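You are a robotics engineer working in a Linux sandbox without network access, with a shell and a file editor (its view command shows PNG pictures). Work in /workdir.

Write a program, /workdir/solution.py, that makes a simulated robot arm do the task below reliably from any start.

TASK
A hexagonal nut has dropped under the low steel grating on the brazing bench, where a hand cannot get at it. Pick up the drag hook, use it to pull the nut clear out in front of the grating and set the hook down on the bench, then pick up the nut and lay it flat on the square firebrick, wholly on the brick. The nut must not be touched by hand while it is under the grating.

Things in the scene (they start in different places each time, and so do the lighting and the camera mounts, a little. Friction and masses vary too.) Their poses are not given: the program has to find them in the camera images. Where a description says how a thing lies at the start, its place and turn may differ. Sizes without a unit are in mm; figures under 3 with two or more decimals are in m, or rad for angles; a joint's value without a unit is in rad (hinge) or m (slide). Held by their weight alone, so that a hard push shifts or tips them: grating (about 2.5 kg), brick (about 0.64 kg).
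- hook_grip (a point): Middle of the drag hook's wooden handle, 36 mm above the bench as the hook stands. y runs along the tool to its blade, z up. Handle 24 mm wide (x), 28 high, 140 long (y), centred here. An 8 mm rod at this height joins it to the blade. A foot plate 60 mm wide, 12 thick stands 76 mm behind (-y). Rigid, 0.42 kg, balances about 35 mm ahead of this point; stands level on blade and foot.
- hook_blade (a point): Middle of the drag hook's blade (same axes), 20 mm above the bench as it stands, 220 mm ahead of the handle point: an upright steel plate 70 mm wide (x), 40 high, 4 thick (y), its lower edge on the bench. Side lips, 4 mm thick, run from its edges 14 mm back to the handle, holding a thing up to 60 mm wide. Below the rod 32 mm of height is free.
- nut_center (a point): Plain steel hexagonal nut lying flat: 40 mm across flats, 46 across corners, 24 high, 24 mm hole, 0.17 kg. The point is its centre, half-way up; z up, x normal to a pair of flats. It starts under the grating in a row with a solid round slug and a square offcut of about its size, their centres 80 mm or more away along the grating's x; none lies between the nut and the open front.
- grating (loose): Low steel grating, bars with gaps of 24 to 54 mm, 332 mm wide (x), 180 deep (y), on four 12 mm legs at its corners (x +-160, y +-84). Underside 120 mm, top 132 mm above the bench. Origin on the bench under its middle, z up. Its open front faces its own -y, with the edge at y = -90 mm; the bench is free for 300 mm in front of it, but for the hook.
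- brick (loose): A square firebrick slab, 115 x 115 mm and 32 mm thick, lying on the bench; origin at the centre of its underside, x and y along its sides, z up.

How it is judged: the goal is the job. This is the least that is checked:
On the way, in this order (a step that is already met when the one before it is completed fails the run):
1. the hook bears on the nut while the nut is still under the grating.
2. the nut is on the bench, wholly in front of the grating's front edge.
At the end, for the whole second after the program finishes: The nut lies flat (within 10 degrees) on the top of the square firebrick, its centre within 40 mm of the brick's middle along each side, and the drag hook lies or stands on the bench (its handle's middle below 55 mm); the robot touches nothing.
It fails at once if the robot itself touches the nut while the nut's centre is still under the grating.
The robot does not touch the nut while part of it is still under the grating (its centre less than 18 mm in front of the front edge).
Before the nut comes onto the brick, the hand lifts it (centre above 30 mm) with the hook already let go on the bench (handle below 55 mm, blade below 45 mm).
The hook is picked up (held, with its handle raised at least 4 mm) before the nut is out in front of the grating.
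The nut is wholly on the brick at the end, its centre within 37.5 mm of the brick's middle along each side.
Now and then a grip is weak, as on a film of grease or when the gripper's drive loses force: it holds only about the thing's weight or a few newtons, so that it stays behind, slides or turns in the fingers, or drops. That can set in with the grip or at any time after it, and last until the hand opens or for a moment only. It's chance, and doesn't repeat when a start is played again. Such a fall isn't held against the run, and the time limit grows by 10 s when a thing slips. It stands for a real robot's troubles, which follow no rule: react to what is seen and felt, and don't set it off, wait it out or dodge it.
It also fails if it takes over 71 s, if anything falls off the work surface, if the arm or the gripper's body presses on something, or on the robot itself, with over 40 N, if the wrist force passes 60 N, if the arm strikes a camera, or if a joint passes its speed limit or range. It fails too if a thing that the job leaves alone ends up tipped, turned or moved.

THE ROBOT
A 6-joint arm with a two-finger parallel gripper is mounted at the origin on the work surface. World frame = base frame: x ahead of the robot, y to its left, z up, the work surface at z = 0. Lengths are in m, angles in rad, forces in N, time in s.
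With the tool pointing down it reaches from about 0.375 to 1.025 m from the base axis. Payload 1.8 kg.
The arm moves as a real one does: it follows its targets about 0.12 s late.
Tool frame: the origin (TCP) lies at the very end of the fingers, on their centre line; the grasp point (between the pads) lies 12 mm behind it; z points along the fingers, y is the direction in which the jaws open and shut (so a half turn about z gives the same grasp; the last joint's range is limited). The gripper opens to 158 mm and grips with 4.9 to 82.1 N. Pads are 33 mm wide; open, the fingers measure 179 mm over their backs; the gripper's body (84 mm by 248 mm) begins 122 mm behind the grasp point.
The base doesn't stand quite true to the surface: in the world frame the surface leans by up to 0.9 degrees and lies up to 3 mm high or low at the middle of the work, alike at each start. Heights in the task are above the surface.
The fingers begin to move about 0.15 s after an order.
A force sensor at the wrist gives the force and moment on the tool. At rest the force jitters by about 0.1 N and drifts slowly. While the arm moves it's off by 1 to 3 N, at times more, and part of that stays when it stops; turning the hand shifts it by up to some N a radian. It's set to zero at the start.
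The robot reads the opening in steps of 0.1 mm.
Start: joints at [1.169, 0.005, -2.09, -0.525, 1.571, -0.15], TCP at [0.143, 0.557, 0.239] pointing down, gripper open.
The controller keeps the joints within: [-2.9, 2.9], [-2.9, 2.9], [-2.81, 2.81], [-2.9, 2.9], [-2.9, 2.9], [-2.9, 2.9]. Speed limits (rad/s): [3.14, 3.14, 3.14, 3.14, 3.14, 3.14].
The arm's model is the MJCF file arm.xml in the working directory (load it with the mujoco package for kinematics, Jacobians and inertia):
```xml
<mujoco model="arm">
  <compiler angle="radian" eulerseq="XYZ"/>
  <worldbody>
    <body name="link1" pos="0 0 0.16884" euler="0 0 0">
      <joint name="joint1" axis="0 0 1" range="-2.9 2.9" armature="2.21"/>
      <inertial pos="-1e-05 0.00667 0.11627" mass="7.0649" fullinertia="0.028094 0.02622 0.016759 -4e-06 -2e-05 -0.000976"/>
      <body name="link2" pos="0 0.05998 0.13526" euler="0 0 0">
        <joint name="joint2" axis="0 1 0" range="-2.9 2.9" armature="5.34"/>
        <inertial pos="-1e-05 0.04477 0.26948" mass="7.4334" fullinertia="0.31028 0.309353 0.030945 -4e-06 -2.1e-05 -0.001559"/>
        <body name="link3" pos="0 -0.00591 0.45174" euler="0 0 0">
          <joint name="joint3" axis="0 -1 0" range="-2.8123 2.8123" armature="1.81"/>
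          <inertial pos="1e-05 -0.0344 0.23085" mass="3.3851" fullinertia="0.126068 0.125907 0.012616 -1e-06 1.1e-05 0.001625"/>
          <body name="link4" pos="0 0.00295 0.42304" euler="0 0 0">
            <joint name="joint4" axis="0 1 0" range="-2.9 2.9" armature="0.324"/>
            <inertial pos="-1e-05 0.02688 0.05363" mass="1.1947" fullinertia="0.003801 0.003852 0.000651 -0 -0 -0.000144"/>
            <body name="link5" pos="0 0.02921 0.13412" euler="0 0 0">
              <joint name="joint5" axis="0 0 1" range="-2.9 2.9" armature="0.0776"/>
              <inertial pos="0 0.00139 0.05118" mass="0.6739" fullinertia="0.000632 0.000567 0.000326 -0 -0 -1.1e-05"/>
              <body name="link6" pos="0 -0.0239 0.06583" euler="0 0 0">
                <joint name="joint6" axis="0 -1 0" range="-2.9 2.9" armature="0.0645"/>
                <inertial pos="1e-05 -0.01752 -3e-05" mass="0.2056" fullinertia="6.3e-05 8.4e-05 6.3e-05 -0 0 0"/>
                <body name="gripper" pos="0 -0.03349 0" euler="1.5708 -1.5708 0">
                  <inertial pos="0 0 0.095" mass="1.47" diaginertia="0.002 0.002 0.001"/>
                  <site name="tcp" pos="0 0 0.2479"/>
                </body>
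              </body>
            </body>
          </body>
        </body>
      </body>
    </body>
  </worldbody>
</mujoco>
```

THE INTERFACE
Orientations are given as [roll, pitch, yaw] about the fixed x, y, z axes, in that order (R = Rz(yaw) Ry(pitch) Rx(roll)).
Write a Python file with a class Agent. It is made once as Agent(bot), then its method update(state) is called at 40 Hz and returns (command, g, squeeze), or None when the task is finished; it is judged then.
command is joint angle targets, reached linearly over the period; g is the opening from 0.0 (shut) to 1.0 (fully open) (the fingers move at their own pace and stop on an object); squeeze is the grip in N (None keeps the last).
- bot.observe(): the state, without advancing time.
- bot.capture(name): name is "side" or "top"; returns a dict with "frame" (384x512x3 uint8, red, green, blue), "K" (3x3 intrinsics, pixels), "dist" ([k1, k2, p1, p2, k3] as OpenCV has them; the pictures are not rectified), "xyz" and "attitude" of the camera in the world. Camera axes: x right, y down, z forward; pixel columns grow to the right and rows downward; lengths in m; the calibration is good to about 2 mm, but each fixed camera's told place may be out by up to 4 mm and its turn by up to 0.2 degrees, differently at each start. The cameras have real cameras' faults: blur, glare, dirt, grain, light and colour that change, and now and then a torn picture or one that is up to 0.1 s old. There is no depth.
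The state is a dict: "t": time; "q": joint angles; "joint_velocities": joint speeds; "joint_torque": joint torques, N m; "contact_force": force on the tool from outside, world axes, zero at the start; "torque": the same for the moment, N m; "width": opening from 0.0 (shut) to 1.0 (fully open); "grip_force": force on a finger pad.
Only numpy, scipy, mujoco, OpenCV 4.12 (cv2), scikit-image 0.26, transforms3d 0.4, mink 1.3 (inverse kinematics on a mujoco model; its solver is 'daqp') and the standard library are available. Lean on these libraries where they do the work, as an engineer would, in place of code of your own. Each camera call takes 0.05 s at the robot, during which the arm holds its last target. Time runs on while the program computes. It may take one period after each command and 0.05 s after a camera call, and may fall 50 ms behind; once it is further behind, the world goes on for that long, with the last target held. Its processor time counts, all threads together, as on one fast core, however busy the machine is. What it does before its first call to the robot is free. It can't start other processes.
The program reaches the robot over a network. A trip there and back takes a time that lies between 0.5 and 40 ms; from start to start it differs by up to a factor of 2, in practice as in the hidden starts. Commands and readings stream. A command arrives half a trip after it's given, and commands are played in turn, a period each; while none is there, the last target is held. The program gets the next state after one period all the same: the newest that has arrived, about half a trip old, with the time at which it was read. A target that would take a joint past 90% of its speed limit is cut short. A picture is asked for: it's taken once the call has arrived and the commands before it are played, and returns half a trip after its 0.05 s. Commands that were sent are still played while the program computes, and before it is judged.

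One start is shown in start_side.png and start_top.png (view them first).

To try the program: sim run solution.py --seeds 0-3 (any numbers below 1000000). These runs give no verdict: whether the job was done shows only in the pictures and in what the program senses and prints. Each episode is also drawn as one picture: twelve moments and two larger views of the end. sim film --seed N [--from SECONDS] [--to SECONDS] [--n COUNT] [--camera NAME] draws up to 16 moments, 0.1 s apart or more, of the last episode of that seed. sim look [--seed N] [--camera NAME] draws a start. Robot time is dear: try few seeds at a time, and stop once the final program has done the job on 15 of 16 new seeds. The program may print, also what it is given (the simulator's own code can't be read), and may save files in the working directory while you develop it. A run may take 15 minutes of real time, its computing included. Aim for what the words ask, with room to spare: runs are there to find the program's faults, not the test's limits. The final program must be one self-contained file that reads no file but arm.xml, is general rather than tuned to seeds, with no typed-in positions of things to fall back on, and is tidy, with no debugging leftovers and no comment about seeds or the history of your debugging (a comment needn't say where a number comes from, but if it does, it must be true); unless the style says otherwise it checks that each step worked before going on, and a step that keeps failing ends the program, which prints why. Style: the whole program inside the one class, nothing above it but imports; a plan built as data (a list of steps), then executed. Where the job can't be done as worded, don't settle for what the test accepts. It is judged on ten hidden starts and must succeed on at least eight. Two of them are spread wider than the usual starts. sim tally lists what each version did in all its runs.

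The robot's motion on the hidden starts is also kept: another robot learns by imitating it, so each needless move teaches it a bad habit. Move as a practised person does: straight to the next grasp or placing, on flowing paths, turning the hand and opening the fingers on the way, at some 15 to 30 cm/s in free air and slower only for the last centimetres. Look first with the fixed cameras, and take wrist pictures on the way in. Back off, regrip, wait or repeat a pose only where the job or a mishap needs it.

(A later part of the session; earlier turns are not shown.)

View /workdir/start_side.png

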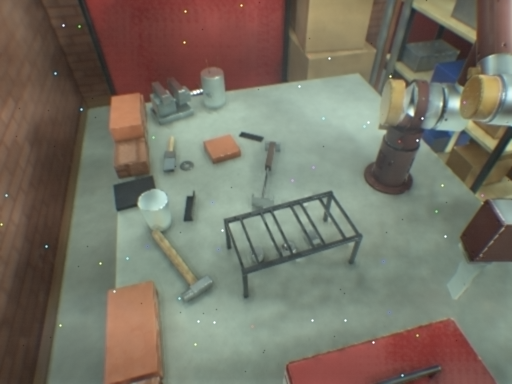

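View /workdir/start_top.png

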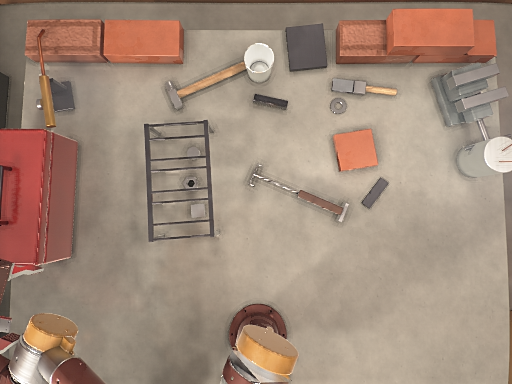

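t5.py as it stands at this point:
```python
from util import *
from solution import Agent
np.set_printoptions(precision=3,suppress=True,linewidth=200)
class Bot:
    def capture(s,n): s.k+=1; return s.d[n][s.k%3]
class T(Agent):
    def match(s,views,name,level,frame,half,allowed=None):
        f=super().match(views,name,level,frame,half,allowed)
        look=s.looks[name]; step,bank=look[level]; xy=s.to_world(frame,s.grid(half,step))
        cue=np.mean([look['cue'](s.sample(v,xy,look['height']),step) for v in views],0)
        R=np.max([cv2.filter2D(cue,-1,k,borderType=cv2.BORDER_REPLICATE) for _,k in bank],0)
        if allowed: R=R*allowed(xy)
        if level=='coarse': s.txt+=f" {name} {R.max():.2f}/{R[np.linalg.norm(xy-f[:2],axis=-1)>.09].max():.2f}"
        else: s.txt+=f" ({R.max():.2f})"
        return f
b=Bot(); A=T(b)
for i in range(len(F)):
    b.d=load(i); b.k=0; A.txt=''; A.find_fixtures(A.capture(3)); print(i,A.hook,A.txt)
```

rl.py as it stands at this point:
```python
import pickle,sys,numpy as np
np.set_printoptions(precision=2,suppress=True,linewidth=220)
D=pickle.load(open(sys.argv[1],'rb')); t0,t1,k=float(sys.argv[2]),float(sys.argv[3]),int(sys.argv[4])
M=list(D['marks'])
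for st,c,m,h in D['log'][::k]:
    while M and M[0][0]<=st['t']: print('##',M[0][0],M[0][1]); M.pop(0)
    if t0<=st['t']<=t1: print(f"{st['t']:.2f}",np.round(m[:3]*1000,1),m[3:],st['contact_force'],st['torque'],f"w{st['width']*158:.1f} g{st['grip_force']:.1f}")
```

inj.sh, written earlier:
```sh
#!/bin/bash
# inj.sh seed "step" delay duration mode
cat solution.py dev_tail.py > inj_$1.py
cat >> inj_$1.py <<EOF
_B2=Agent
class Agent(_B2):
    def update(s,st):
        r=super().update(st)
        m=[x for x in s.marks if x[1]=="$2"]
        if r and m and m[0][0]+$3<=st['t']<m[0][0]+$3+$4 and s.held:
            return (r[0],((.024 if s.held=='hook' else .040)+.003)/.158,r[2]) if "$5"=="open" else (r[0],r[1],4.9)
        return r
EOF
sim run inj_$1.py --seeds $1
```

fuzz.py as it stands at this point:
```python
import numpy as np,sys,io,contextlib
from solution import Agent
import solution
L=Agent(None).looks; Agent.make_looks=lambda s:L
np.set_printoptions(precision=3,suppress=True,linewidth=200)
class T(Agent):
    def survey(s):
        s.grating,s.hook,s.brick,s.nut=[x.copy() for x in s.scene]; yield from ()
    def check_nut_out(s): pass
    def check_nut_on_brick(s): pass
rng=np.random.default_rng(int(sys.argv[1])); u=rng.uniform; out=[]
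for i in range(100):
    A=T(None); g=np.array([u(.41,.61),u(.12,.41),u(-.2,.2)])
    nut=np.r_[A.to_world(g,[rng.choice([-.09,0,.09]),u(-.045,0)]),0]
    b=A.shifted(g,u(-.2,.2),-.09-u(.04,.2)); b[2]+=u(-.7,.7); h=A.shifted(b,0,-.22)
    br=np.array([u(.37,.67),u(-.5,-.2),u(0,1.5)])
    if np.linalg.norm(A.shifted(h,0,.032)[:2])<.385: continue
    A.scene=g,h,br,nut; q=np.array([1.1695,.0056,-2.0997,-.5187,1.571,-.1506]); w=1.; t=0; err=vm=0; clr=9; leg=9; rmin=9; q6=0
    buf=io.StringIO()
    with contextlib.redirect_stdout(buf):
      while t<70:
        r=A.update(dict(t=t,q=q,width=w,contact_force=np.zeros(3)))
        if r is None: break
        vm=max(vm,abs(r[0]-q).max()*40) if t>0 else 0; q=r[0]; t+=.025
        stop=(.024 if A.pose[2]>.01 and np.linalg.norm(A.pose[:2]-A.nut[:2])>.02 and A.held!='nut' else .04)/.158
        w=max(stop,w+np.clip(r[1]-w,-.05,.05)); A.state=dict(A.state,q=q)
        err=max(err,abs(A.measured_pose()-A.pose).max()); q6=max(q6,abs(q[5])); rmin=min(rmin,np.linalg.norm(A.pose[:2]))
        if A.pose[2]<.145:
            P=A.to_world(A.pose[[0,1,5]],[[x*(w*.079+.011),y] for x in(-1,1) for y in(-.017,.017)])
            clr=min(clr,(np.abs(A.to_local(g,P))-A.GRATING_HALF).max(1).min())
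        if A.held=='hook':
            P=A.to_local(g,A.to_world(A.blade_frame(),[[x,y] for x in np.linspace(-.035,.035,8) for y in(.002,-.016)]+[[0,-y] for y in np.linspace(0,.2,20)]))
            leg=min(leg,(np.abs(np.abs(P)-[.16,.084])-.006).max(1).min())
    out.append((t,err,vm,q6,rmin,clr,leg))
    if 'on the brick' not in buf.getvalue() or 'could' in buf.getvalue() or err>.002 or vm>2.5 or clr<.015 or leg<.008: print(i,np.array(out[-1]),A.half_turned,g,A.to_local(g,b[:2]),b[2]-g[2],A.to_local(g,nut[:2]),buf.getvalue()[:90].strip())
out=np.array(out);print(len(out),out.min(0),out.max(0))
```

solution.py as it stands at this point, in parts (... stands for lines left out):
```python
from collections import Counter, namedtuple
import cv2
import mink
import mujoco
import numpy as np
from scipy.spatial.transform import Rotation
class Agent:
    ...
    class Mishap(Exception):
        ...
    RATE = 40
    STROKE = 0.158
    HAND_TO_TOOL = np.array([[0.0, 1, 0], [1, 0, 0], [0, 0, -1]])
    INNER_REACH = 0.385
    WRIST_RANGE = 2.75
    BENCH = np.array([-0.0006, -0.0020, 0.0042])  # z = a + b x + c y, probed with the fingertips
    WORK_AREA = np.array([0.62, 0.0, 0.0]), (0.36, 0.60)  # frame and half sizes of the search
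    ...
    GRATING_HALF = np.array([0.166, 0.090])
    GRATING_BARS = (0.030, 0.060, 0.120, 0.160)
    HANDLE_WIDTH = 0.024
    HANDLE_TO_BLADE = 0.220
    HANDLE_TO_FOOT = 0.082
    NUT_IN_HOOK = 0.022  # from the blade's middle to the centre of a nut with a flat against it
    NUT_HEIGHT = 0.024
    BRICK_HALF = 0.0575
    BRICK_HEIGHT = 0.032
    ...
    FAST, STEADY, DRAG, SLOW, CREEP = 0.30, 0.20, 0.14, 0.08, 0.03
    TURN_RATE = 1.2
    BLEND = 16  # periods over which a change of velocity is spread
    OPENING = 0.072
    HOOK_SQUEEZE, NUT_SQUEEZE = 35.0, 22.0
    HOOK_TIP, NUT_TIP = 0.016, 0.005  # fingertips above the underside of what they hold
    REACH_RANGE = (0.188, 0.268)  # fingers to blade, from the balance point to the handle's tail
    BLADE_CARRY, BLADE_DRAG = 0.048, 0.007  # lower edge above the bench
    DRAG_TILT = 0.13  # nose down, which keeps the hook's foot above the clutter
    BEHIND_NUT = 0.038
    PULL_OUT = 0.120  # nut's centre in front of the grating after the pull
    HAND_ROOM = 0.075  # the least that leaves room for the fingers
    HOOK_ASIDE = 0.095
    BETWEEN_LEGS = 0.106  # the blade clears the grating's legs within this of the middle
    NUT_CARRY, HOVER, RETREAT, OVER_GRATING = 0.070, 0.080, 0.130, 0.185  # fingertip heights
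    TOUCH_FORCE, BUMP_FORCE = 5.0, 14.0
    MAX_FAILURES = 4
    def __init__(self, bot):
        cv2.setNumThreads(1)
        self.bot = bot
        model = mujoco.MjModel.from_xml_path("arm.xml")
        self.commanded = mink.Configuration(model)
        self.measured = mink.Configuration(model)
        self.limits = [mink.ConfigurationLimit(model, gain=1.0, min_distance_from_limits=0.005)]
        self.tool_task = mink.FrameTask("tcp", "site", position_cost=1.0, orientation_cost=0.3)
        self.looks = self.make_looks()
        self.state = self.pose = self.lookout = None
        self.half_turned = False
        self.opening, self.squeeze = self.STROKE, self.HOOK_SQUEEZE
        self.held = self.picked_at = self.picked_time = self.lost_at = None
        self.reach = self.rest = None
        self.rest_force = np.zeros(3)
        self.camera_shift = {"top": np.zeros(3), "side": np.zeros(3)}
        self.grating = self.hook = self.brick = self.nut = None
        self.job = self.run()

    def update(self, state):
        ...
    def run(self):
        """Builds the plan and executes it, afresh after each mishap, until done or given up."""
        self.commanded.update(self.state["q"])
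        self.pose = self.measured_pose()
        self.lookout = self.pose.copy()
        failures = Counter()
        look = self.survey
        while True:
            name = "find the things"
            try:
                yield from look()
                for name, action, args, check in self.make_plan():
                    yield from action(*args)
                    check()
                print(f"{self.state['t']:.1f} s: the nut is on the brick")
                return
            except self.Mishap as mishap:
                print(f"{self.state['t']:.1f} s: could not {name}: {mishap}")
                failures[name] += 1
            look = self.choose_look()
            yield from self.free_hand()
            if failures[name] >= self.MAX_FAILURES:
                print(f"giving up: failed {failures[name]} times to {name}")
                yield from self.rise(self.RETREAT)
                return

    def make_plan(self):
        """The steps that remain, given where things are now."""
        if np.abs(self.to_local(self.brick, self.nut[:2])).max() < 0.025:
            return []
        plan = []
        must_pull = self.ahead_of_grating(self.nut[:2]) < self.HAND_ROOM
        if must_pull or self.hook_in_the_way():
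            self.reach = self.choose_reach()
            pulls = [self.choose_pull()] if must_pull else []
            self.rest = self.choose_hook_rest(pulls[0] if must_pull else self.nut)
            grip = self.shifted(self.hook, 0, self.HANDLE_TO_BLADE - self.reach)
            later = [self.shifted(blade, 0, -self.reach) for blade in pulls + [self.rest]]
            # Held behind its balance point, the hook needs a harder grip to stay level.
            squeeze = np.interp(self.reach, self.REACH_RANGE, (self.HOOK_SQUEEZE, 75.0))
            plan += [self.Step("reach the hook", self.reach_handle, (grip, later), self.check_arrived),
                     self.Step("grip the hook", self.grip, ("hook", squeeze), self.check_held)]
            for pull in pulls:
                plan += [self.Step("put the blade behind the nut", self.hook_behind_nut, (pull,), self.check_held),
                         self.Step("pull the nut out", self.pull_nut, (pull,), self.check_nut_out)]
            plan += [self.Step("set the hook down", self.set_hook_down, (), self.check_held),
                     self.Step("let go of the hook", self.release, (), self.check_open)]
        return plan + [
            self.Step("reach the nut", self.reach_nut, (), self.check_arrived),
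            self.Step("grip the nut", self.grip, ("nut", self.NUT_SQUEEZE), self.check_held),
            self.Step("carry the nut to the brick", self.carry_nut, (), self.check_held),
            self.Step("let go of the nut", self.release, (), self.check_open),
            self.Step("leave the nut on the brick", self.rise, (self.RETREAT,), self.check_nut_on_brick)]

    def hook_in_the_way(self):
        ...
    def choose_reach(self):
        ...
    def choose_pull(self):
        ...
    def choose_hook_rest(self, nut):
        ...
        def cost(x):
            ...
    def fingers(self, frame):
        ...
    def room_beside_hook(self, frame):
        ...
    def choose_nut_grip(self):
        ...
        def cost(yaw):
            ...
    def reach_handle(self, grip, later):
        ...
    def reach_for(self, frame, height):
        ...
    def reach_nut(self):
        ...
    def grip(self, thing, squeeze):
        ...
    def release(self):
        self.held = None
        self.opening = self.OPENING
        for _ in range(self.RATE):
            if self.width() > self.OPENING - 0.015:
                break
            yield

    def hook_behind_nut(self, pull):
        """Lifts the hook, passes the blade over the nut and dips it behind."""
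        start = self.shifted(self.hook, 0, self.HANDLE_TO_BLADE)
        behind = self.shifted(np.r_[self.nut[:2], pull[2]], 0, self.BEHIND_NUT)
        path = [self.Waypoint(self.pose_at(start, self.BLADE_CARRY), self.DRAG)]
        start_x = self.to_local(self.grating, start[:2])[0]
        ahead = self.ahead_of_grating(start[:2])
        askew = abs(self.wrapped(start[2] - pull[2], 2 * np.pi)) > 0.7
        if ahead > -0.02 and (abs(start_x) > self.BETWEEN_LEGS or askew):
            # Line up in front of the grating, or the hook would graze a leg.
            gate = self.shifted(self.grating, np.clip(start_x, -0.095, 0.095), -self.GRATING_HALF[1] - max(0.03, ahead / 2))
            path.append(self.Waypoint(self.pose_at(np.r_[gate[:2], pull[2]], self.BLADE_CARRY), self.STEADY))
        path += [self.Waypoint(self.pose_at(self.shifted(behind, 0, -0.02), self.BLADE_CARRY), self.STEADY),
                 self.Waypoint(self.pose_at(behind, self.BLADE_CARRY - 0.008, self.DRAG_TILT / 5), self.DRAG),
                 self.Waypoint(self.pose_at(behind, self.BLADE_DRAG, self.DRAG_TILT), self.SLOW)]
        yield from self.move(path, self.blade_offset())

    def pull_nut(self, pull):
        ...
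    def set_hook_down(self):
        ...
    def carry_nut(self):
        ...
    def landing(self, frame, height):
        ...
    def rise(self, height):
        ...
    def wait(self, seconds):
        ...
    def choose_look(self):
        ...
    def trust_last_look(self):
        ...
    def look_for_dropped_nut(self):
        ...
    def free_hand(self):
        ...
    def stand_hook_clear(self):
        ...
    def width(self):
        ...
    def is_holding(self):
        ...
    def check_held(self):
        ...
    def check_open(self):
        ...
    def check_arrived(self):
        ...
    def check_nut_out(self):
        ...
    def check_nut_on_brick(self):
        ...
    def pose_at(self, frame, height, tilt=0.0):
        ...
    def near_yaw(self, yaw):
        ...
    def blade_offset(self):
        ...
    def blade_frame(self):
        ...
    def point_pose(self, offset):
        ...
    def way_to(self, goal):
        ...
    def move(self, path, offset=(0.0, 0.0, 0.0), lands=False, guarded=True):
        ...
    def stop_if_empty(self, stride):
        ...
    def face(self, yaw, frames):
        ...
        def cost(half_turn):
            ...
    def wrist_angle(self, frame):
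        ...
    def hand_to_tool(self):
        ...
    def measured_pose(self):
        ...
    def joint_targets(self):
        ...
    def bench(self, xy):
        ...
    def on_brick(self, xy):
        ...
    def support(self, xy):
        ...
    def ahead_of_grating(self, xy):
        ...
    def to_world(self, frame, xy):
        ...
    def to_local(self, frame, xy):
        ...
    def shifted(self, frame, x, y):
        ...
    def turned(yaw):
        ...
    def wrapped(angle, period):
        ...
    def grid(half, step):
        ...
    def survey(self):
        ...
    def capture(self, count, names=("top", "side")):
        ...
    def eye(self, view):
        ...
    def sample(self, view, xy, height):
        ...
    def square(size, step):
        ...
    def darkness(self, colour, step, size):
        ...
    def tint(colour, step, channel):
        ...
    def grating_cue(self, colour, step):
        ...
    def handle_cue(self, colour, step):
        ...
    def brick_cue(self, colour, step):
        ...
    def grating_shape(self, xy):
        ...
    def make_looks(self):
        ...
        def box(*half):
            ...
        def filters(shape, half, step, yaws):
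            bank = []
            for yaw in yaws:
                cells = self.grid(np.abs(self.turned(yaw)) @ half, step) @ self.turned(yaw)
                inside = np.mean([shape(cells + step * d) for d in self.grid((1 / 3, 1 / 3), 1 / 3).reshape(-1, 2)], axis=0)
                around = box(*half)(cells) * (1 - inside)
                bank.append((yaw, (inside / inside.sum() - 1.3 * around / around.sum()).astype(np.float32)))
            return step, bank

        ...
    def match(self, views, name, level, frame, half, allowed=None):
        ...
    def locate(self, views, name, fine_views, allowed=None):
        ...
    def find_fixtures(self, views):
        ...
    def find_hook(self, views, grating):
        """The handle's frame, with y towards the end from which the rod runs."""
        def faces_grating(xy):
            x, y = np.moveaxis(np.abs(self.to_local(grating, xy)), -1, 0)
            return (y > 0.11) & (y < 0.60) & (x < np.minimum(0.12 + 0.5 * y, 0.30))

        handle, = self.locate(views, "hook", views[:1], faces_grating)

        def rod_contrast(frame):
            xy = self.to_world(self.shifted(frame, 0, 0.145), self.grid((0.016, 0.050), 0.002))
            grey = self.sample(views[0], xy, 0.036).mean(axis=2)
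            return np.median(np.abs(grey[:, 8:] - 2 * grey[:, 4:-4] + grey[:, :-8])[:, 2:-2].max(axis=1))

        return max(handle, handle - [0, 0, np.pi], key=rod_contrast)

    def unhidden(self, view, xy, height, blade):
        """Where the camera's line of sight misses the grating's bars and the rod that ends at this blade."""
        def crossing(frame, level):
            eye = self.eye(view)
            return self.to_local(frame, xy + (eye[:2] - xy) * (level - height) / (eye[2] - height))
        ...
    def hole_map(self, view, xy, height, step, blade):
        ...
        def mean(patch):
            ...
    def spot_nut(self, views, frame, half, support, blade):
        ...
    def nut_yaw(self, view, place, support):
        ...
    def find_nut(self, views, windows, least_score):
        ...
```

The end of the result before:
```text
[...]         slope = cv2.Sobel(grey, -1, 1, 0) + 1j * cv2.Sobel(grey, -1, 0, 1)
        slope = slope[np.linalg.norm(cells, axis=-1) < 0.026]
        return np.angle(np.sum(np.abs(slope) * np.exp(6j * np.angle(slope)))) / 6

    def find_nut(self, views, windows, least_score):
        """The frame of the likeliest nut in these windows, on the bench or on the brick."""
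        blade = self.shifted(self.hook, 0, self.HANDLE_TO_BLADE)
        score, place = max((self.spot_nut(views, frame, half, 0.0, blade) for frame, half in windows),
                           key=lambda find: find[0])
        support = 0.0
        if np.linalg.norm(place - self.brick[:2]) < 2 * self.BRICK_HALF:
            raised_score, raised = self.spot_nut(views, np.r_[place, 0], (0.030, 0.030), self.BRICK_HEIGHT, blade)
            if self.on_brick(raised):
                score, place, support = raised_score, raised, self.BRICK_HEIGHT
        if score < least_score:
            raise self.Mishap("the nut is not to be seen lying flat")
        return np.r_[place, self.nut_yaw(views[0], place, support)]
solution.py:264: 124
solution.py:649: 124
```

```bash
cd /workdir; python - <<'E'
s=open('solution.py').read()
def rep(a,b):
    global s
    assert s.count(a)==1,(s.count(a),a); s=s.replace(a,b)
rep('''            gate = self.shifted(self.grating, np.clip(start_x, -0.095, 0.095), -self.GRATING_HALF[1] - max(0.03, ahead / 2))
            path.append(self.Waypoint(self.pose_at(np.r_[gate[:2], pull[2]], self.BLADE_CARRY), self.STEADY))
''','''            gate = [np.clip(start_x, -0.095, 0.095), -self.GRATING_HALF[1] - max(0.03, ahead / 2)]
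            gate = np.r_[self.to_world(self.grating, gate), pull[2]]
            path.append(self.Waypoint(self.pose_at(gate, self.BLADE_CARRY), self.STEADY))
''')
rep('''                inside = np.mean([shape(cells + step * d) for d in self.grid((1 / 3, 1 / 3), 1 / 3).reshape(-1, 2)], axis=0)
''','''                inside = np.mean([shape(cells + offset) for offset in subcells], axis=0)
''')
rep('''            bank = []
''','''            subcells = self.grid((step / 3, step / 3), step / 3).reshape(-1, 2)
            bank = []
''')
rep('''        return max(handle, handle - [0, 0, np.pi], key=rod_contrast)
''','''        # In doubt, the blade is at the end nearer the grating.
        towards, away = sorted((handle, handle - [0, 0, np.pi]), key=lambda f: -self.to_local(f, grating[:2])[1])
        return away if rod_contrast(away) > 2 * rod_contrast(towards) else towards
''')
rep('name = "find the things"','name = "look and plan"')
open('solution.py','w').write(s)
E
sed -n 292,490p solution.py; python t5.py | cut -c1-26 | xargs; sed -i 's/out.append((t,err,vm,q6,rmin,clr,leg))/out.append((t,err,vm,q6,rmin,clr,leg,A.half_turned))/' fuzz.py; python fuzz.py 2
```

```bash
cd /workdir; sim run solution.py --seeds 100-107
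```

```text
        wrist = self.wrist_angle(target)
        target[2] += wrist - np.clip(wrist, -self.WRIST_RANGE + 0.2, self.WRIST_RANGE - 0.2)
        yield from self.move([self.Waypoint(self.pose_at(here, 0.045 + self.support(here[:2]) / 2), self.DRAG),
                              self.Waypoint(self.pose_at(here + 0.1 * (target - here), self.NUT_CARRY), self.STEADY),
                              self.Waypoint(self.pose_at(target, self.NUT_CARRY), self.FAST)]
                             + self.landing(target, self.BRICK_HEIGHT + self.NUT_TIP), lands=True)
        self.nut = target

    def landing(self, frame, height):
        return [self.Waypoint(self.pose_at(frame, height + 0.014), self.DRAG),
                self.Waypoint(self.pose_at(frame, height + 0.0005), self.CREEP)]

    def rise(self, height):
        frame = self.pose[[0, 1, 5]]
        if self.pose[2] < self.pose_at(frame, height)[2]:
            yield from self.move([self.Waypoint(self.pose_at(frame, height), self.STEADY)], guarded=False)

    def wait(self, seconds):
        for _ in range(round(seconds * self.RATE)):
            yield

    # -------------------------------------------------------------- recovery

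    def choose_look(self):
        """The least looking that makes the scene known again after a mishap."""
        if self.held is None or self.is_holding():
            return self.survey
        moved = self.lost_at - self.picked_at
        if moved[2] > 0.01 and np.linalg.norm(moved[:2]) < 0.010 and self.state["t"] - self.picked_time < 1.5:
            return self.trust_last_look
        return self.look_for_dropped_nut if self.held == "nut" else self.survey

    def trust_last_look(self):
        """A thing that slid out of the rising fingers still lies where it was gripped."""
        yield from ()

    def look_for_dropped_nut(self):
        """Swings the arm aside just far enough to uncover the place where the nut fell."""
        self.nut[:2] = self.lost_at[:2]
        aside = np.r_[self.turned(0.55) @ self.nut[:2], self.pose[5]]
        yield from self.move(self.way_to(self.pose_at(aside, self.OVER_GRATING)))
        yield from self.wait(0.1)
        self.nut = self.find_nut(self.capture(3, ["top"]), [(self.nut, (0.150, 0.150))], 0.4)

    def free_hand(self):
        """Puts down whatever is still held, and opens the fingers."""
        try:
            if self.held == "hook" and self.is_holding():
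                yield from self.stand_hook_clear()
            elif self.held == "nut" and self.is_holding():
                frame = self.picked_at[[0, 1, 5]]
                yield from self.move(self.way_to(self.pose_at(frame, self.HOVER))
                                     + self.landing(frame, self.support(frame[:2]) + self.NUT_TIP), lands=True)
        except self.Mishap as mishap:
            print(f"{self.state['t']:.1f} s: while putting the {self.held} down: {mishap}")
        yield from self.release()

    def stand_hook_clear(self):
        """Draws the hook straight back from under the grating, then sets it down."""
        blade = self.blade_frame()
        ahead = self.ahead_of_grating(blade[:2])
        if ahead < 0.02:
            back = self.pose.copy()
            back[:2] += (self.shifted(blade, 0, ahead - 0.03) - blade)[:2]
            yield from self.move([self.Waypoint(back, self.DRAG)], guarded=False)
        yield from self.set_hook_down()

    # ---------------------------------------------------------------- checks

    def width(self):
        return self.state["width"] * self.STROKE

    def is_holding(self):
        low, high = {"hook": (0.021, 0.030), "nut": (0.036, 0.049)}[self.held]
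        return low < self.width() < high

    def check_held(self):
        if not self.is_holding():
            self.lost_at = self.measured_pose()
            raise self.Mishap(f"the {self.held} is not in the fingers (they are {self.width() * 1000:.0f} mm apart)")

    def check_open(self):
        if self.width() < self.OPENING - 0.016:
            raise self.Mishap("the fingers did not open")

    def check_arrived(self):
        error = np.linalg.norm((self.measured_pose() - self.pose)[:3])
        if error > 0.010:
            raise self.Mishap(f"the hand stopped {error * 1000:.0f} mm from its target")

    def check_nut_out(self):
        """From above, the nut must show in the hook more clearly than anywhere along the pull."""
        self.check_held()
        blade = self.blade_frame()
        pocket, lane = self.shifted(blade, 0, -0.026), self.shifted(blade, 0, 0.130)
        for count in (1, 3):
            views = self.capture(count, ["top"])
            # The rod crosses the nut's hole, and its place in the picture is not known exactly.
            score, place = max((self.spot_nut(views, pocket, (0.021, 0.010), 0.0, self.shifted(blade, x, 0))
                                for x in (-0.004, 0.0, 0.004)), key=lambda find: find[0])
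            rival, _ = self.spot_nut(views, lane, (0.020, 0.120), 0.0, blade)
            if score > max(rival, 0.15):
                self.nut[:2] = place
                return
        raise self.Mishap("the nut is not to be seen in the hook")

    def check_nut_on_brick(self):
        """From the side, the nut must show as a grey patch in the middle of the red brick."""
        cells = self.grid((0.040, 0.040), 0.002)
        middle = np.abs(cells).max(axis=-1) < 0.013
        for count in (1, 3):
            side, = self.capture(count, ["side"])
            colour = self.sample(side, self.to_world(self.brick, cells), self.BRICK_HEIGHT + self.NUT_HEIGHT / 2)
            red = cv2.blur(colour[..., 0] - colour[..., 1], (11, 11))
            if np.percentile(red, 80) - red[middle].min() > 0.08:
                return
        raise self.Mishap("the nut is not to be seen on the brick")

    # ---------------------------------------------------------------- motion

    def pose_at(self, frame, height, tilt=0.0):
        return np.r_[frame[:2], self.bench(frame[:2]) + height, -tilt, 0.0, self.near_yaw(frame[2])]

    def near_yaw(self, yaw):
        return self.pose[5] + self.wrapped(yaw - self.pose[5], 2 * np.pi)

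    def blade_offset(self):
        """The middle of the blade's lower edge, from the fingertips, in the hand's axes."""
        return np.array([0.0, self.reach, -self.HOOK_TIP])

    def blade_frame(self):
        return self.point_pose(self.blade_offset())[[0, 1, 5]]

    def point_pose(self, offset):
        return self.pose + np.r_[Rotation.from_euler("xyz", self.pose[3:]).apply(offset), 0, 0, 0]

    def way_to(self, goal):
        """Waypoints through free air: up from the bench, round the base, over the grating."""
        start = self.pose.copy()
        if np.linalg.norm((goal - start)[:2]) < 0.02:
            return [self.Waypoint(np.r_[goal[:2], min(start[2], goal[2]), goal[3:]], self.STEADY)]
        start[2] = max(start[2], self.bench(start[:2]) + self.HOVER - 0.015)
        line = np.linspace(start, goal, 41)
        radius = np.linalg.norm(line[:, :2], axis=1)
        least = min(radius[0], radius[-1], self.INNER_REACH + 0.06)
        line[:, :2] *= np.maximum(1, least / radius)[:, None]
        margin = (np.abs(self.to_local(self.grating, line[:, :2])) - self.GRATING_HALF).max(axis=1)
        if margin.min() < 0.070:
            above = np.flatnonzero(margin < 0.085)
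            heights = {0: start[2], len(line) - 1: goal[2]} | {i: max(line[i, 2], self.OVER_GRATING) for i in above}
            line[:, 2] = np.interp(np.arange(len(line)), *zip(*sorted(heights.items())))
        return ([self.Waypoint(line[0], self.STEADY)] + [self.Waypoint(pose, self.FAST) for pose in line[1:]]
                + [self.Waypoint(goal, self.STEADY)])

    def move(self, path, offset=(0.0, 0.0, 0.0), lands=False, guarded=True):
        """Leads a point fixed in the hand through the waypoints, with the corners rounded.

        A bump or an empty grip is a mishap. A move that lands ends as soon as it touches down.
        """
        knots = np.array([self.point_pose(offset)] + [w.pose for w in path])
        arms = Rotation.from_euler("xyz", knots[:, 3:]).apply(offset)
        lengths = np.maximum(*(np.linalg.norm(np.diff(p, axis=0), axis=1) for p in (knots[:, :3], knots[:, :3] - arms)))
        turns = np.linalg.norm(np.diff(knots[:, 3:], axis=0), axis=1)
        times = np.r_[0, np.cumsum(np.maximum(lengths / [w.speed for w in path], turns / self.TURN_RATE) + 1e-6)]
        window = np.hanning(self.BLEND + 2)[1:-1]
        ticks = np.arange(2 - self.BLEND, times[-1] * self.RATE + self.BLEND) / self.RATE
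        poses = np.stack([np.convolve(np.interp(ticks, times, column), window / window.sum(), "valid")
                          for column in knots.T], axis=1)
        poses[:, :3] -= Rotation.from_euler("xyz", poses[:, 3:]).apply(offset)
        if lands:
            poses = np.vstack([poses] + [poses[-1]] * 3)
        # A move that starts from a bump must be free to leave it.
        limit = max(self.BUMP_FORCE, np.linalg.norm(self.state["contact_force"] - self.rest_force) + 6)
        for pose in poses:
            stride, self.pose = pose - self.pose, pose
            yield
            force = self.state["contact_force"] - self.rest_force
            if lands and force[2] > self.TOUCH_FORCE and np.linalg.norm((pose - poses[-1])[:2]) < 0.012:
                self.pose = self.measured_pose()
                return
            if guarded and np.linalg.norm(force) > limit:
                self.pose = self.measured_pose()
                raise self.Mishap(f"the hand bumped into something ({np.linalg.norm(force):.0f} N)")
            if guarded and self.held:
                yield from self.stop_if_empty(stride)

    def stop_if_empty(self, stride):
        """If the grip is lost, opens the fingers and brakes smoothly, without sinking further."""
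        try:
            self.check_held()
        except self.Mishap:
            self.opening = self.OPENING
            stride[2] = max(stride[2], 0)
            for share in np.linspace(1, 0, 8)[1:]:
                self.pose = self.pose + share * stride
                yield
            raise

    def face(self, yaw, frames):
0 [ 0.477 -0.165 0.017] 1 [ 0.679 -0.103 0.279] 2 [ 0.5 -0.185 -0.332] 3 [ 0.58 -0.07 -0.14] gra 4 [ 0.495 -0.062 0.175] 5 [ 0.633 -0.049 -0.157] 6 [ 0.494 -0.221 0.262] 7 [ 0.565 -0.06 -0.297] 8 [ 0.474 -0.046 0.227] 9 [ 0.517 -0.141 0.332] 10 [ 0.575 -0.047 0.175] 11 [ 0.522 -0.238 -0.262] 12 [ 0.659 -0.053 0.419] 13 [ 0.484 -0.113 0.314] 14 [ 0.662 -0.135 -0.035] 15 [ 0.513 -0.115 -0.052] 16 [ 0.521 -0.081 0.524] 17 [ 0.505 -0.22 -0.367] 18 [ 0.537 -0.087 0. ] 19 [ 0.396 -0.203 -0.262] 20 [ 0.497 -0.057 0.14 ] 21 [ 0.548 -0.092 0.035] 22 [ 0.396 -0.183 -0.244] 23 [ 0.464 -0.197 -0.297]
87 [15.125  0.     1.076  1.503  0.371  0.039  0.018  0.   ] [17.75   0.     1.82   2.752  0.54   0.082  0.036  1.   ]
```

```text
seed 100: ran (17.82 s, 0.28 s of it while the program computed)
  peaks (forces smoothed over 0.04 s; joint_speed as a share of its limit): {'wrist_N': 6.8, 'joint_speed': 0.49}
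  printed:
    16.5 s: the nut is on the brick
seed 101: ran (19.83 s, 0.3 s of it while the program computed)
  peaks (forces smoothed over 0.04 s; joint_speed as a share of its limit): {'wrist_N': 6.55, 'joint_speed': 0.47}
  printed:
    18.5 s: the nut is on the brick
seed 102: ran (18.85 s, 0.29 s of it while the program computed)
  peaks (forces smoothed over 0.04 s; joint_speed as a share of its limit): {'wrist_N': 6.6, 'joint_speed': 0.47}
  printed:
    17.5 s: the nut is on the brick
seed 103: ran (18.12 s, 0.28 s of it while the program computed)
  peaks (forces smoothed over 0.04 s; joint_speed as a share of its limit): {'wrist_N': 6.52, 'joint_speed': 0.48}
  printed:
    16.8 s: the nut is on the brick
seed 104: ran (18.88 s, 0.27 s of it while the program computed)
  peaks (forces smoothed over 0.04 s; joint_speed as a share of its limit): {'wrist_N': 6.8, 'joint_speed': 0.46}
  printed:
    17.5 s: the nut is on the brick
seed 105: ran (20.4 s, 0.29 s of it while the program computed)
  peaks (forces smoothed over 0.04 s; joint_speed as a share of its limit): {'wrist_N': 6.81, 'joint_speed': 0.47}
  printed:
    19.1 s: the nut is on the brick
seed 106: ran (18.61 s, 0.3 s of it while the program computed)
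  peaks (forces smoothed over 0.04 s; joint_speed as a share of its limit): {'wrist_N': 6.94, 'joint_speed': 0.46}
  printed:
    17.3 s: the nut is on the brick
seed 107: ran (19.57 s, 0.32 s of it while the program computed)
  peaks (forces smoothed over 0.04 s; joint_speed as a share of its limit): {'wrist_N': 6.63, 'joint_speed': 0.48}
  printed:
    18.2 s: the nut is on the brick
seed 100 drawn, picture: /workdir/pics/film_56_100.png
seed 101 drawn, picture: /workdir/pics/film_56_101.png
seed 102 drawn, picture: /workdir/pics/film_56_102.png
seed 103 drawn, picture: /workdir/pics/film_56_103.png
seed 104 drawn, picture: /workdir/pics/film_56_104.png
seed 105 drawn, picture: /workdir/pics/film_56_105.png
seed 106 drawn, picture: /workdir/pics/film_56_106.png
seed 107 drawn, picture: /workdir/pics/film_56_107.png
8 run
```

```bash
cd /workdir; python - <<'E'
s=open('solution.py').read()
def rep(a,b):
    global s
    assert s.count(a)==1,(s.count(a),a); s=s.replace(a,b)
def sub(a,z,b):
    global s
    i=s.index(a); j=s.index(z,i); s=s[:i]+b+s[j:]
sub("    def is_holding","    def check_open",'''    def check_held(self):
        low, high = {"hook": (0.021, 0.030), "nut": (0.036, 0.049)}[self.held]
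        if not low < self.width() < high:
            self.lost, self.held, self.lost_at = self.held, None, self.measured_pose()
            raise self.Mishap(f"the {self.lost} is not in the fingers (they are {self.width() * 1000:.0f} mm apart)")

''')
rep("        if self.held is None or self.is_holding():\n","        if self.lost is None:\n")
rep('< 0.010 and self.state["t"]','< 0.012 and self.state["t"]')
rep('if self.held == "nut" else self.survey','if self.lost == "nut" else self.survey')
rep('if self.held == "hook" and self.is_holding():','if self.held == "hook":')
rep('elif self.held == "nut" and self.is_holding():','elif self.held == "nut":')
rep("while putting the {self.held} down: {mishap}","while freeing the hand: {mishap}")
rep('''        self.held = None
        self.opening = self.OPENING''','''        self.held = self.lost = None
        self.opening = self.OPENING''')
rep("self.held = self.picked_at = self.picked_time = self.lost_at = None","self.held = self.picked_at = self.picked_time = None\n        self.lost = self.lost_at = None")
open('solution.py','w').write(s)
E
grep -n is_holding solution.py; ./inj.sh 23 "pull the nut out" 0.35 0.3 open; ./inj.sh 24 "carry the nut to the brick" 0.8 0.3 open
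```

```text
seed 23: ran (23.81 s, 0.67 s of it while the program computed)
  peaks (forces smoothed over 0.04 s; joint_speed as a share of its limit): {'wrist_N': 39.43, 'joint_speed': 0.33}
  printed:
    9.7 s: could not pull the nut out: the nut is not to be seen in the hook
    22.5 s: the nut is on the brick
    runs/16241031_10312.pkl grip widths [23.9, 40.0]
seed 23 drawn, picture: /workdir/pics/film_57_23.png
1 run
seed 24: ran (25.18 s, 0.4 s of it while the program computed)
  peaks (forces smoothed over 0.04 s; joint_speed as a share of its limit): {'wrist_N': 6.85, 'joint_speed': 0.48}
  printed:
    15.8 s: could not carry the nut to the brick: the nut is not in the fingers (they are 31 mm apart)
    23.8 s: the nut is on the brick
    runs/16283388_11700.pkl grip widths [23.9, 40.0, 40.0]
seed 24 drawn, picture: /workdir/pics/film_58_24.png
1 run
```

```bash
cd /workdir; python rl.py runs/16241031_10312.pkl 7.3 12 3 | cut -c1-130
```

View /workdir/pics/film_57_23.png

```text
## 0.0 reach the hook
## 4.475 grip the hook
## 4.925 put the blade behind the nut
7.35 [456.6 133.7  55.8] [-0.06  0.01  0.11] [-0.02 -0.19 -4.48] [ 0.16 -0.01 -0.02] w23.9 g34.9
7.42 [458.1 134.9  53.9] [-0.07  0.    0.11] [ 1.    1.44 -5.26] [ 0.21 -0.02 -0.02] w23.9 g34.9
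7.50 [458.4 135.7  51.2] [-0.09  0.    0.11] [ 0.37  1.3  -4.97] [ 0.25  0.03 -0.02] w23.9 g34.9
7.58 [458.4 136.6  48.8] [-0.11  0.    0.11] [ 0.4   0.67 -5.39] [ 0.32  0.05 -0.02] w23.9 g34.9
7.65 [458.6 137.2  47.3] [-0.12  0.    0.11] [ 0.72  1.   -5.15] [ 0.37  0.05 -0.02] w23.9 g34.9
## 7.725 pull the nut out
7.72 [458.9 137.5  46.7] [-0.13  0.    0.11] [-0.04  0.95 -4.55] [ 0.36  0.06 -0.02] w23.9 g34.9
7.80 [459.3 137.4  46.8] [-0.13  0.    0.11] [-0.24  0.61 -4.42] [ 0.35  0.05 -0.01] w23.9 g34.9
7.88 [459.6 137.3  47. ] [-0.13  0.    0.11] [-0.77  0.36 -4.4 ] [ 0.35  0.05 -0.02] w23.9 g34.9
7.95 [459.8 137.2  47.1] [-0.13 -0.    0.11] [-0.19  0.63 -4.52] [ 0.34  0.07 -0.03] w23.9 g34.9
8.03 [460.2 137.2  47.3] [-0.13 -0.    0.12] [-0.9   2.33 -5.14] [ 0.57  0.15 -0.01] w23.9 g34.9
8.10 [462.3 133.6  48. ] [-0.13 -0.    0.12] [-0.34  1.1  -5.55] [ 0.41  0.08 -0.02] w23.9 g34.9
8.18 [464.2 127.7  48.4] [-0.13 -0.    0.12] [ 1.05  0.86 -4.09] [ 0.36 -0.08 -0.  ] w23.9 g34.9
8.25 [463.7 120.8  47.4] [-0.13 -0.    0.12] [-0.93  2.29 -0.71] [ 0.23  0.11 -0.04] w25.1 g0.0
8.32 [464.8 112.8  47.4] [-0.13 -0.    0.12] [-5.16 -1.3   5.93] [ 0.07  1.9  -0.26] w26.6 g3.9
8.40 [463.8 103.8  46. ] [-0.13  0.    0.12] [-1.03  2.45 -0.81] [ 0.43  0.14 -0.02] w26.9 g0.0
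8.47 [465.2  93.9  46.3] [-0.13  0.    0.11] [-1.43  2.26 -0.04] [ 0.53  0.26 -0.07] w27.0 g0.5
8.55 [466.3  83.8  46.5] [-0.13  0.    0.11] [-2.61  3.4  -0.3 ] [ 0.79  0.46 -0.09] w24.9 g0.8
8.62 [467.2  72.5  46.5] [-0.13  0.    0.11] [-0.08  1.07 -2.02] [0.4  0.07 0.02] w22.9 g31.7
8.70 [468.3  61.8  46.4] [-0.13  0.    0.11] [-0.12  1.32 -3.51] [ 0.52 -0.03 -0.01] w22.9 g31.7
8.78 [469.1  51.1  46.5] [-0.13  0.    0.11] [-1.1   0.06 -3.86] [ 0.42  0.05 -0.03] w22.9 g31.8
8.85 [470.2  40.3  46.8] [-0.13  0.    0.11] [-2.55  1.75 -6.18] [ 0.38  0.08 -0.03] w22.9 g32.0
8.93 [471.7  29.9  47.4] [-0.13 -0.    0.11] [ 0.37  0.78 -3.94] [ 0.43  0.08 -0.01] w22.9 g32.0
9.00 [473.5  19.1  48.4] [-0.13 -0.    0.11] [ 1.62  0.15 -4.66] [ 0.36  0.06 -0.02] w22.8 g32.1
9.07 [475.1   8.7  48.7] [-0.13 -0.    0.11] [ 1.21  1.14 -4.14] [ 0.37  0.01 -0.01] w22.8 g32.1
9.15 [475.8  -1.4  48. ] [-0.13 -0.    0.11] [ 1.05  1.03 -4.97] [ 0.38  0.02 -0.03] w22.8 g32.0
9.22 [476.1 -11.3  47.1] [-0.13 -0.    0.11] [ 0.86  1.94 -4.11] [ 0.43  0.03 -0.02] w22.8 g32.1
9.30 [476.2 -21.5  46.1] [-0.13  0.    0.11] [-0.91 -0.26 -1.08] [ 0.47  0.15 -0.05] w22.8 g31.6
9.38 [477.2 -30.9  45.9] [-0.13  0.    0.11] [-0.02  1.9   1.46] [ 0.7   0.05 -0.  ] w22.8 g32.1
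9.45 [478.6 -41.2  45.9] [-0.13  0.    0.11] [ 1.01  0.96 -1.09] [ 0.5  -0.02  0.  ] w22.8 g31.8
9.53 [479.7 -49.5  45.9] [-0.13  0.    0.11] [-1.09  0.04 -0.77] [ 0.39 -0.02  0.01] w22.8 g31.8
9.60 [480.6 -54.   45.9] [-0.13  0.    0.11] [-0.31  1.49 -1.99] [ 0.43 -0.02  0.01] w22.8 g31.9
9.88 [481.1 -55.8  45.9] [-0.13  0.    0.11] [-0.99  1.31 -1.62] [ 0.53  0.12 -0.03] w22.8 g32.0
9.95 [481.2 -55.9  45.9] [-0.13  0.    0.11] [-1.06  1.46 -2.12] [ 0.49  0.12 -0.03] w22.8 g32.0
10.03 [481.4 -55.9  46. ] [-0.13  0.    0.11] [-1.13  1.01 -2.28] [ 0.35  0.23 -0.04] w22.8 g32.1
10.10 [481.7 -55.8  45.9] [-0.12  0.    0.11] [ 0.76  0.47 -3.84] [ 0.16 -0.04  0.02] w22.8 g32.0
10.18 [480.5 -54.5  46.5] [-0.11  0.    0.11] [ 0.25  0.48 -5.38] [ 0.16  0.07 -0.03] w22.8 g31.6
10.25 [479.9 -53.   49.6] [-0.08  0.    0.11] [ 0.9   1.02 -4.24] [ 0.08  0.08 -0.03] w22.7 g31.4
10.32 [480.9 -51.8  54.1] [-0.06  0.    0.11] [-0.07 -0.8  -4.75] [-0.08  0.06 -0.01] w22.7 g31.5
10.40 [482.8 -49.   57.9] [-0.03  0.    0.11] [-0.6  -0.55 -3.7 ] [-0.21  0.14 -0.03] w22.7 g31.7
10.47 [487.2 -43.7  59.9] [-0.02  0.    0.11] [-0.95  1.22 -3.62] [0.01 0.1  0.03] w22.7 g31.6
10.55 [494.5 -38.2  61.7] [-0.01 -0.    0.11] [-1.39 -2.94 -4.13] [-0.62  0.41 -0.04] w22.7 g31.9
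10.62 [506.6 -26.3  62.7] [-0.   -0.01  0.11] [ 1.87  2.52 -5.87] [-0.02 -0.2  -0.03] w22.7 g31.2
10.70 [516.1 -15.5  61.3] [-0.   -0.01  0.11] [-0.7  -0.33 -2.85] [-0.18  0.04 -0.02] w22.7 g31.7
10.78 [525.7  -4.3  59.5] [-0.   -0.    0.11] [-1.56  1.96 -6.47] [-0.15  0.05 -0.02] w22.7 g31.5
10.85 [535.9   6.8  58.2] [-0.   -0.    0.11] [-0.62  1.07 -5.65] [-0.14  0.02 -0.01] w22.7 g31.5
10.93 [546.2  17.6  56.9] [-0.   -0.    0.11] [ 0.53  0.75 -5.29] [-0.12 -0.02 -0.03] w22.7 g31.5
11.00 [556.   27.9  55.1] [-0.   -0.01  0.11] [ 0.31  1.52 -3.11] [ 0.01 -0.09 -0.02] w22.7 g31.5
11.07 [562.8  35.4  51.1] [-0.   -0.    0.11] [-0.23  1.67  1.42] [-0.25  0.22 -0.17] w22.5 g32.1
11.15 [570.6  39.5  48.1] [-0.   -0.01  0.11] [ 1.77 -1.    8.53] [-0.1   0.05 -0.03] w9.1 g2.7
11.22 [574.7  39.9  48.2] [-0.   -0.02  0.11] [-2.25  1.02 19.21] [0.21 1.03 0.05] w1.9 g10.2
11.30 [572.5  40.3  48.3] [-0.   -0.02  0.11] [1.65 0.98 1.99] [-0.14 -0.31 -0.02] w2.8 g0.7
11.38 [571.2  40.   48.1] [-0.   -0.01  0.11] [ 0.21  0.45 -0.31] [-0.13 -0.04 -0.03] w19.2 g0.0
11.45 [569.8  39.8  47.7] [-0.   -0.01  0.11] [-1.65  0.09  1.26] [-0.32  0.49 -0.02] w40.4 g1.0
11.53 [570.1  40.2  48.1] [-0.   -0.01  0.11] [ 0.38 -0.34  0.49] [-0.12  0.03 -0.03] w61.9 g0.0
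11.60 [569.3  40.3  48.1] [-0.   -0.01  0.11] [ 0.27 -0.22  0.08] [-0.04  0.01 -0.03] w69.9 g0.0
11.68 [568.3  40.5  48.1] [-0.   -0.01  0.11] [ 0.17  0.81 -0.49] [-0.01  0.03 -0.02] w71.6 g0.0
11.75 [567.2  40.2  49.4] [-0.   -0.01  0.11] [ 0.7   0.15 -0.48] [-0.05 -0.01 -0.03] w71.9 g0.0
11.82 [565.1  40.5  54.3] [-0.   -0.01  0.11] [ 1.6   0.61 -1.75] [-0.03 -0.04 -0.03] w72.0 g0.0
11.90 [561.6  41.8  64.4] [-0.   -0.01  0.1 ] [ 0.93 -3.35 -1.19] [-0.35 -0.08 -0.03] w72.0 g0.0
11.97 [555.2  50.6  78. ] [-0.   -0.01  0.09] [-0.03 -0.4  -0.71] [-0.09 -0.08 -0.03] w72.0 g0.0
## 14.475 reach the nut
## 18.1833 grip the nut
## 18.5583 carry the nut to the brick
## 21.3583 let go of the nut
## 21.6083 leave the nut on the brick
```

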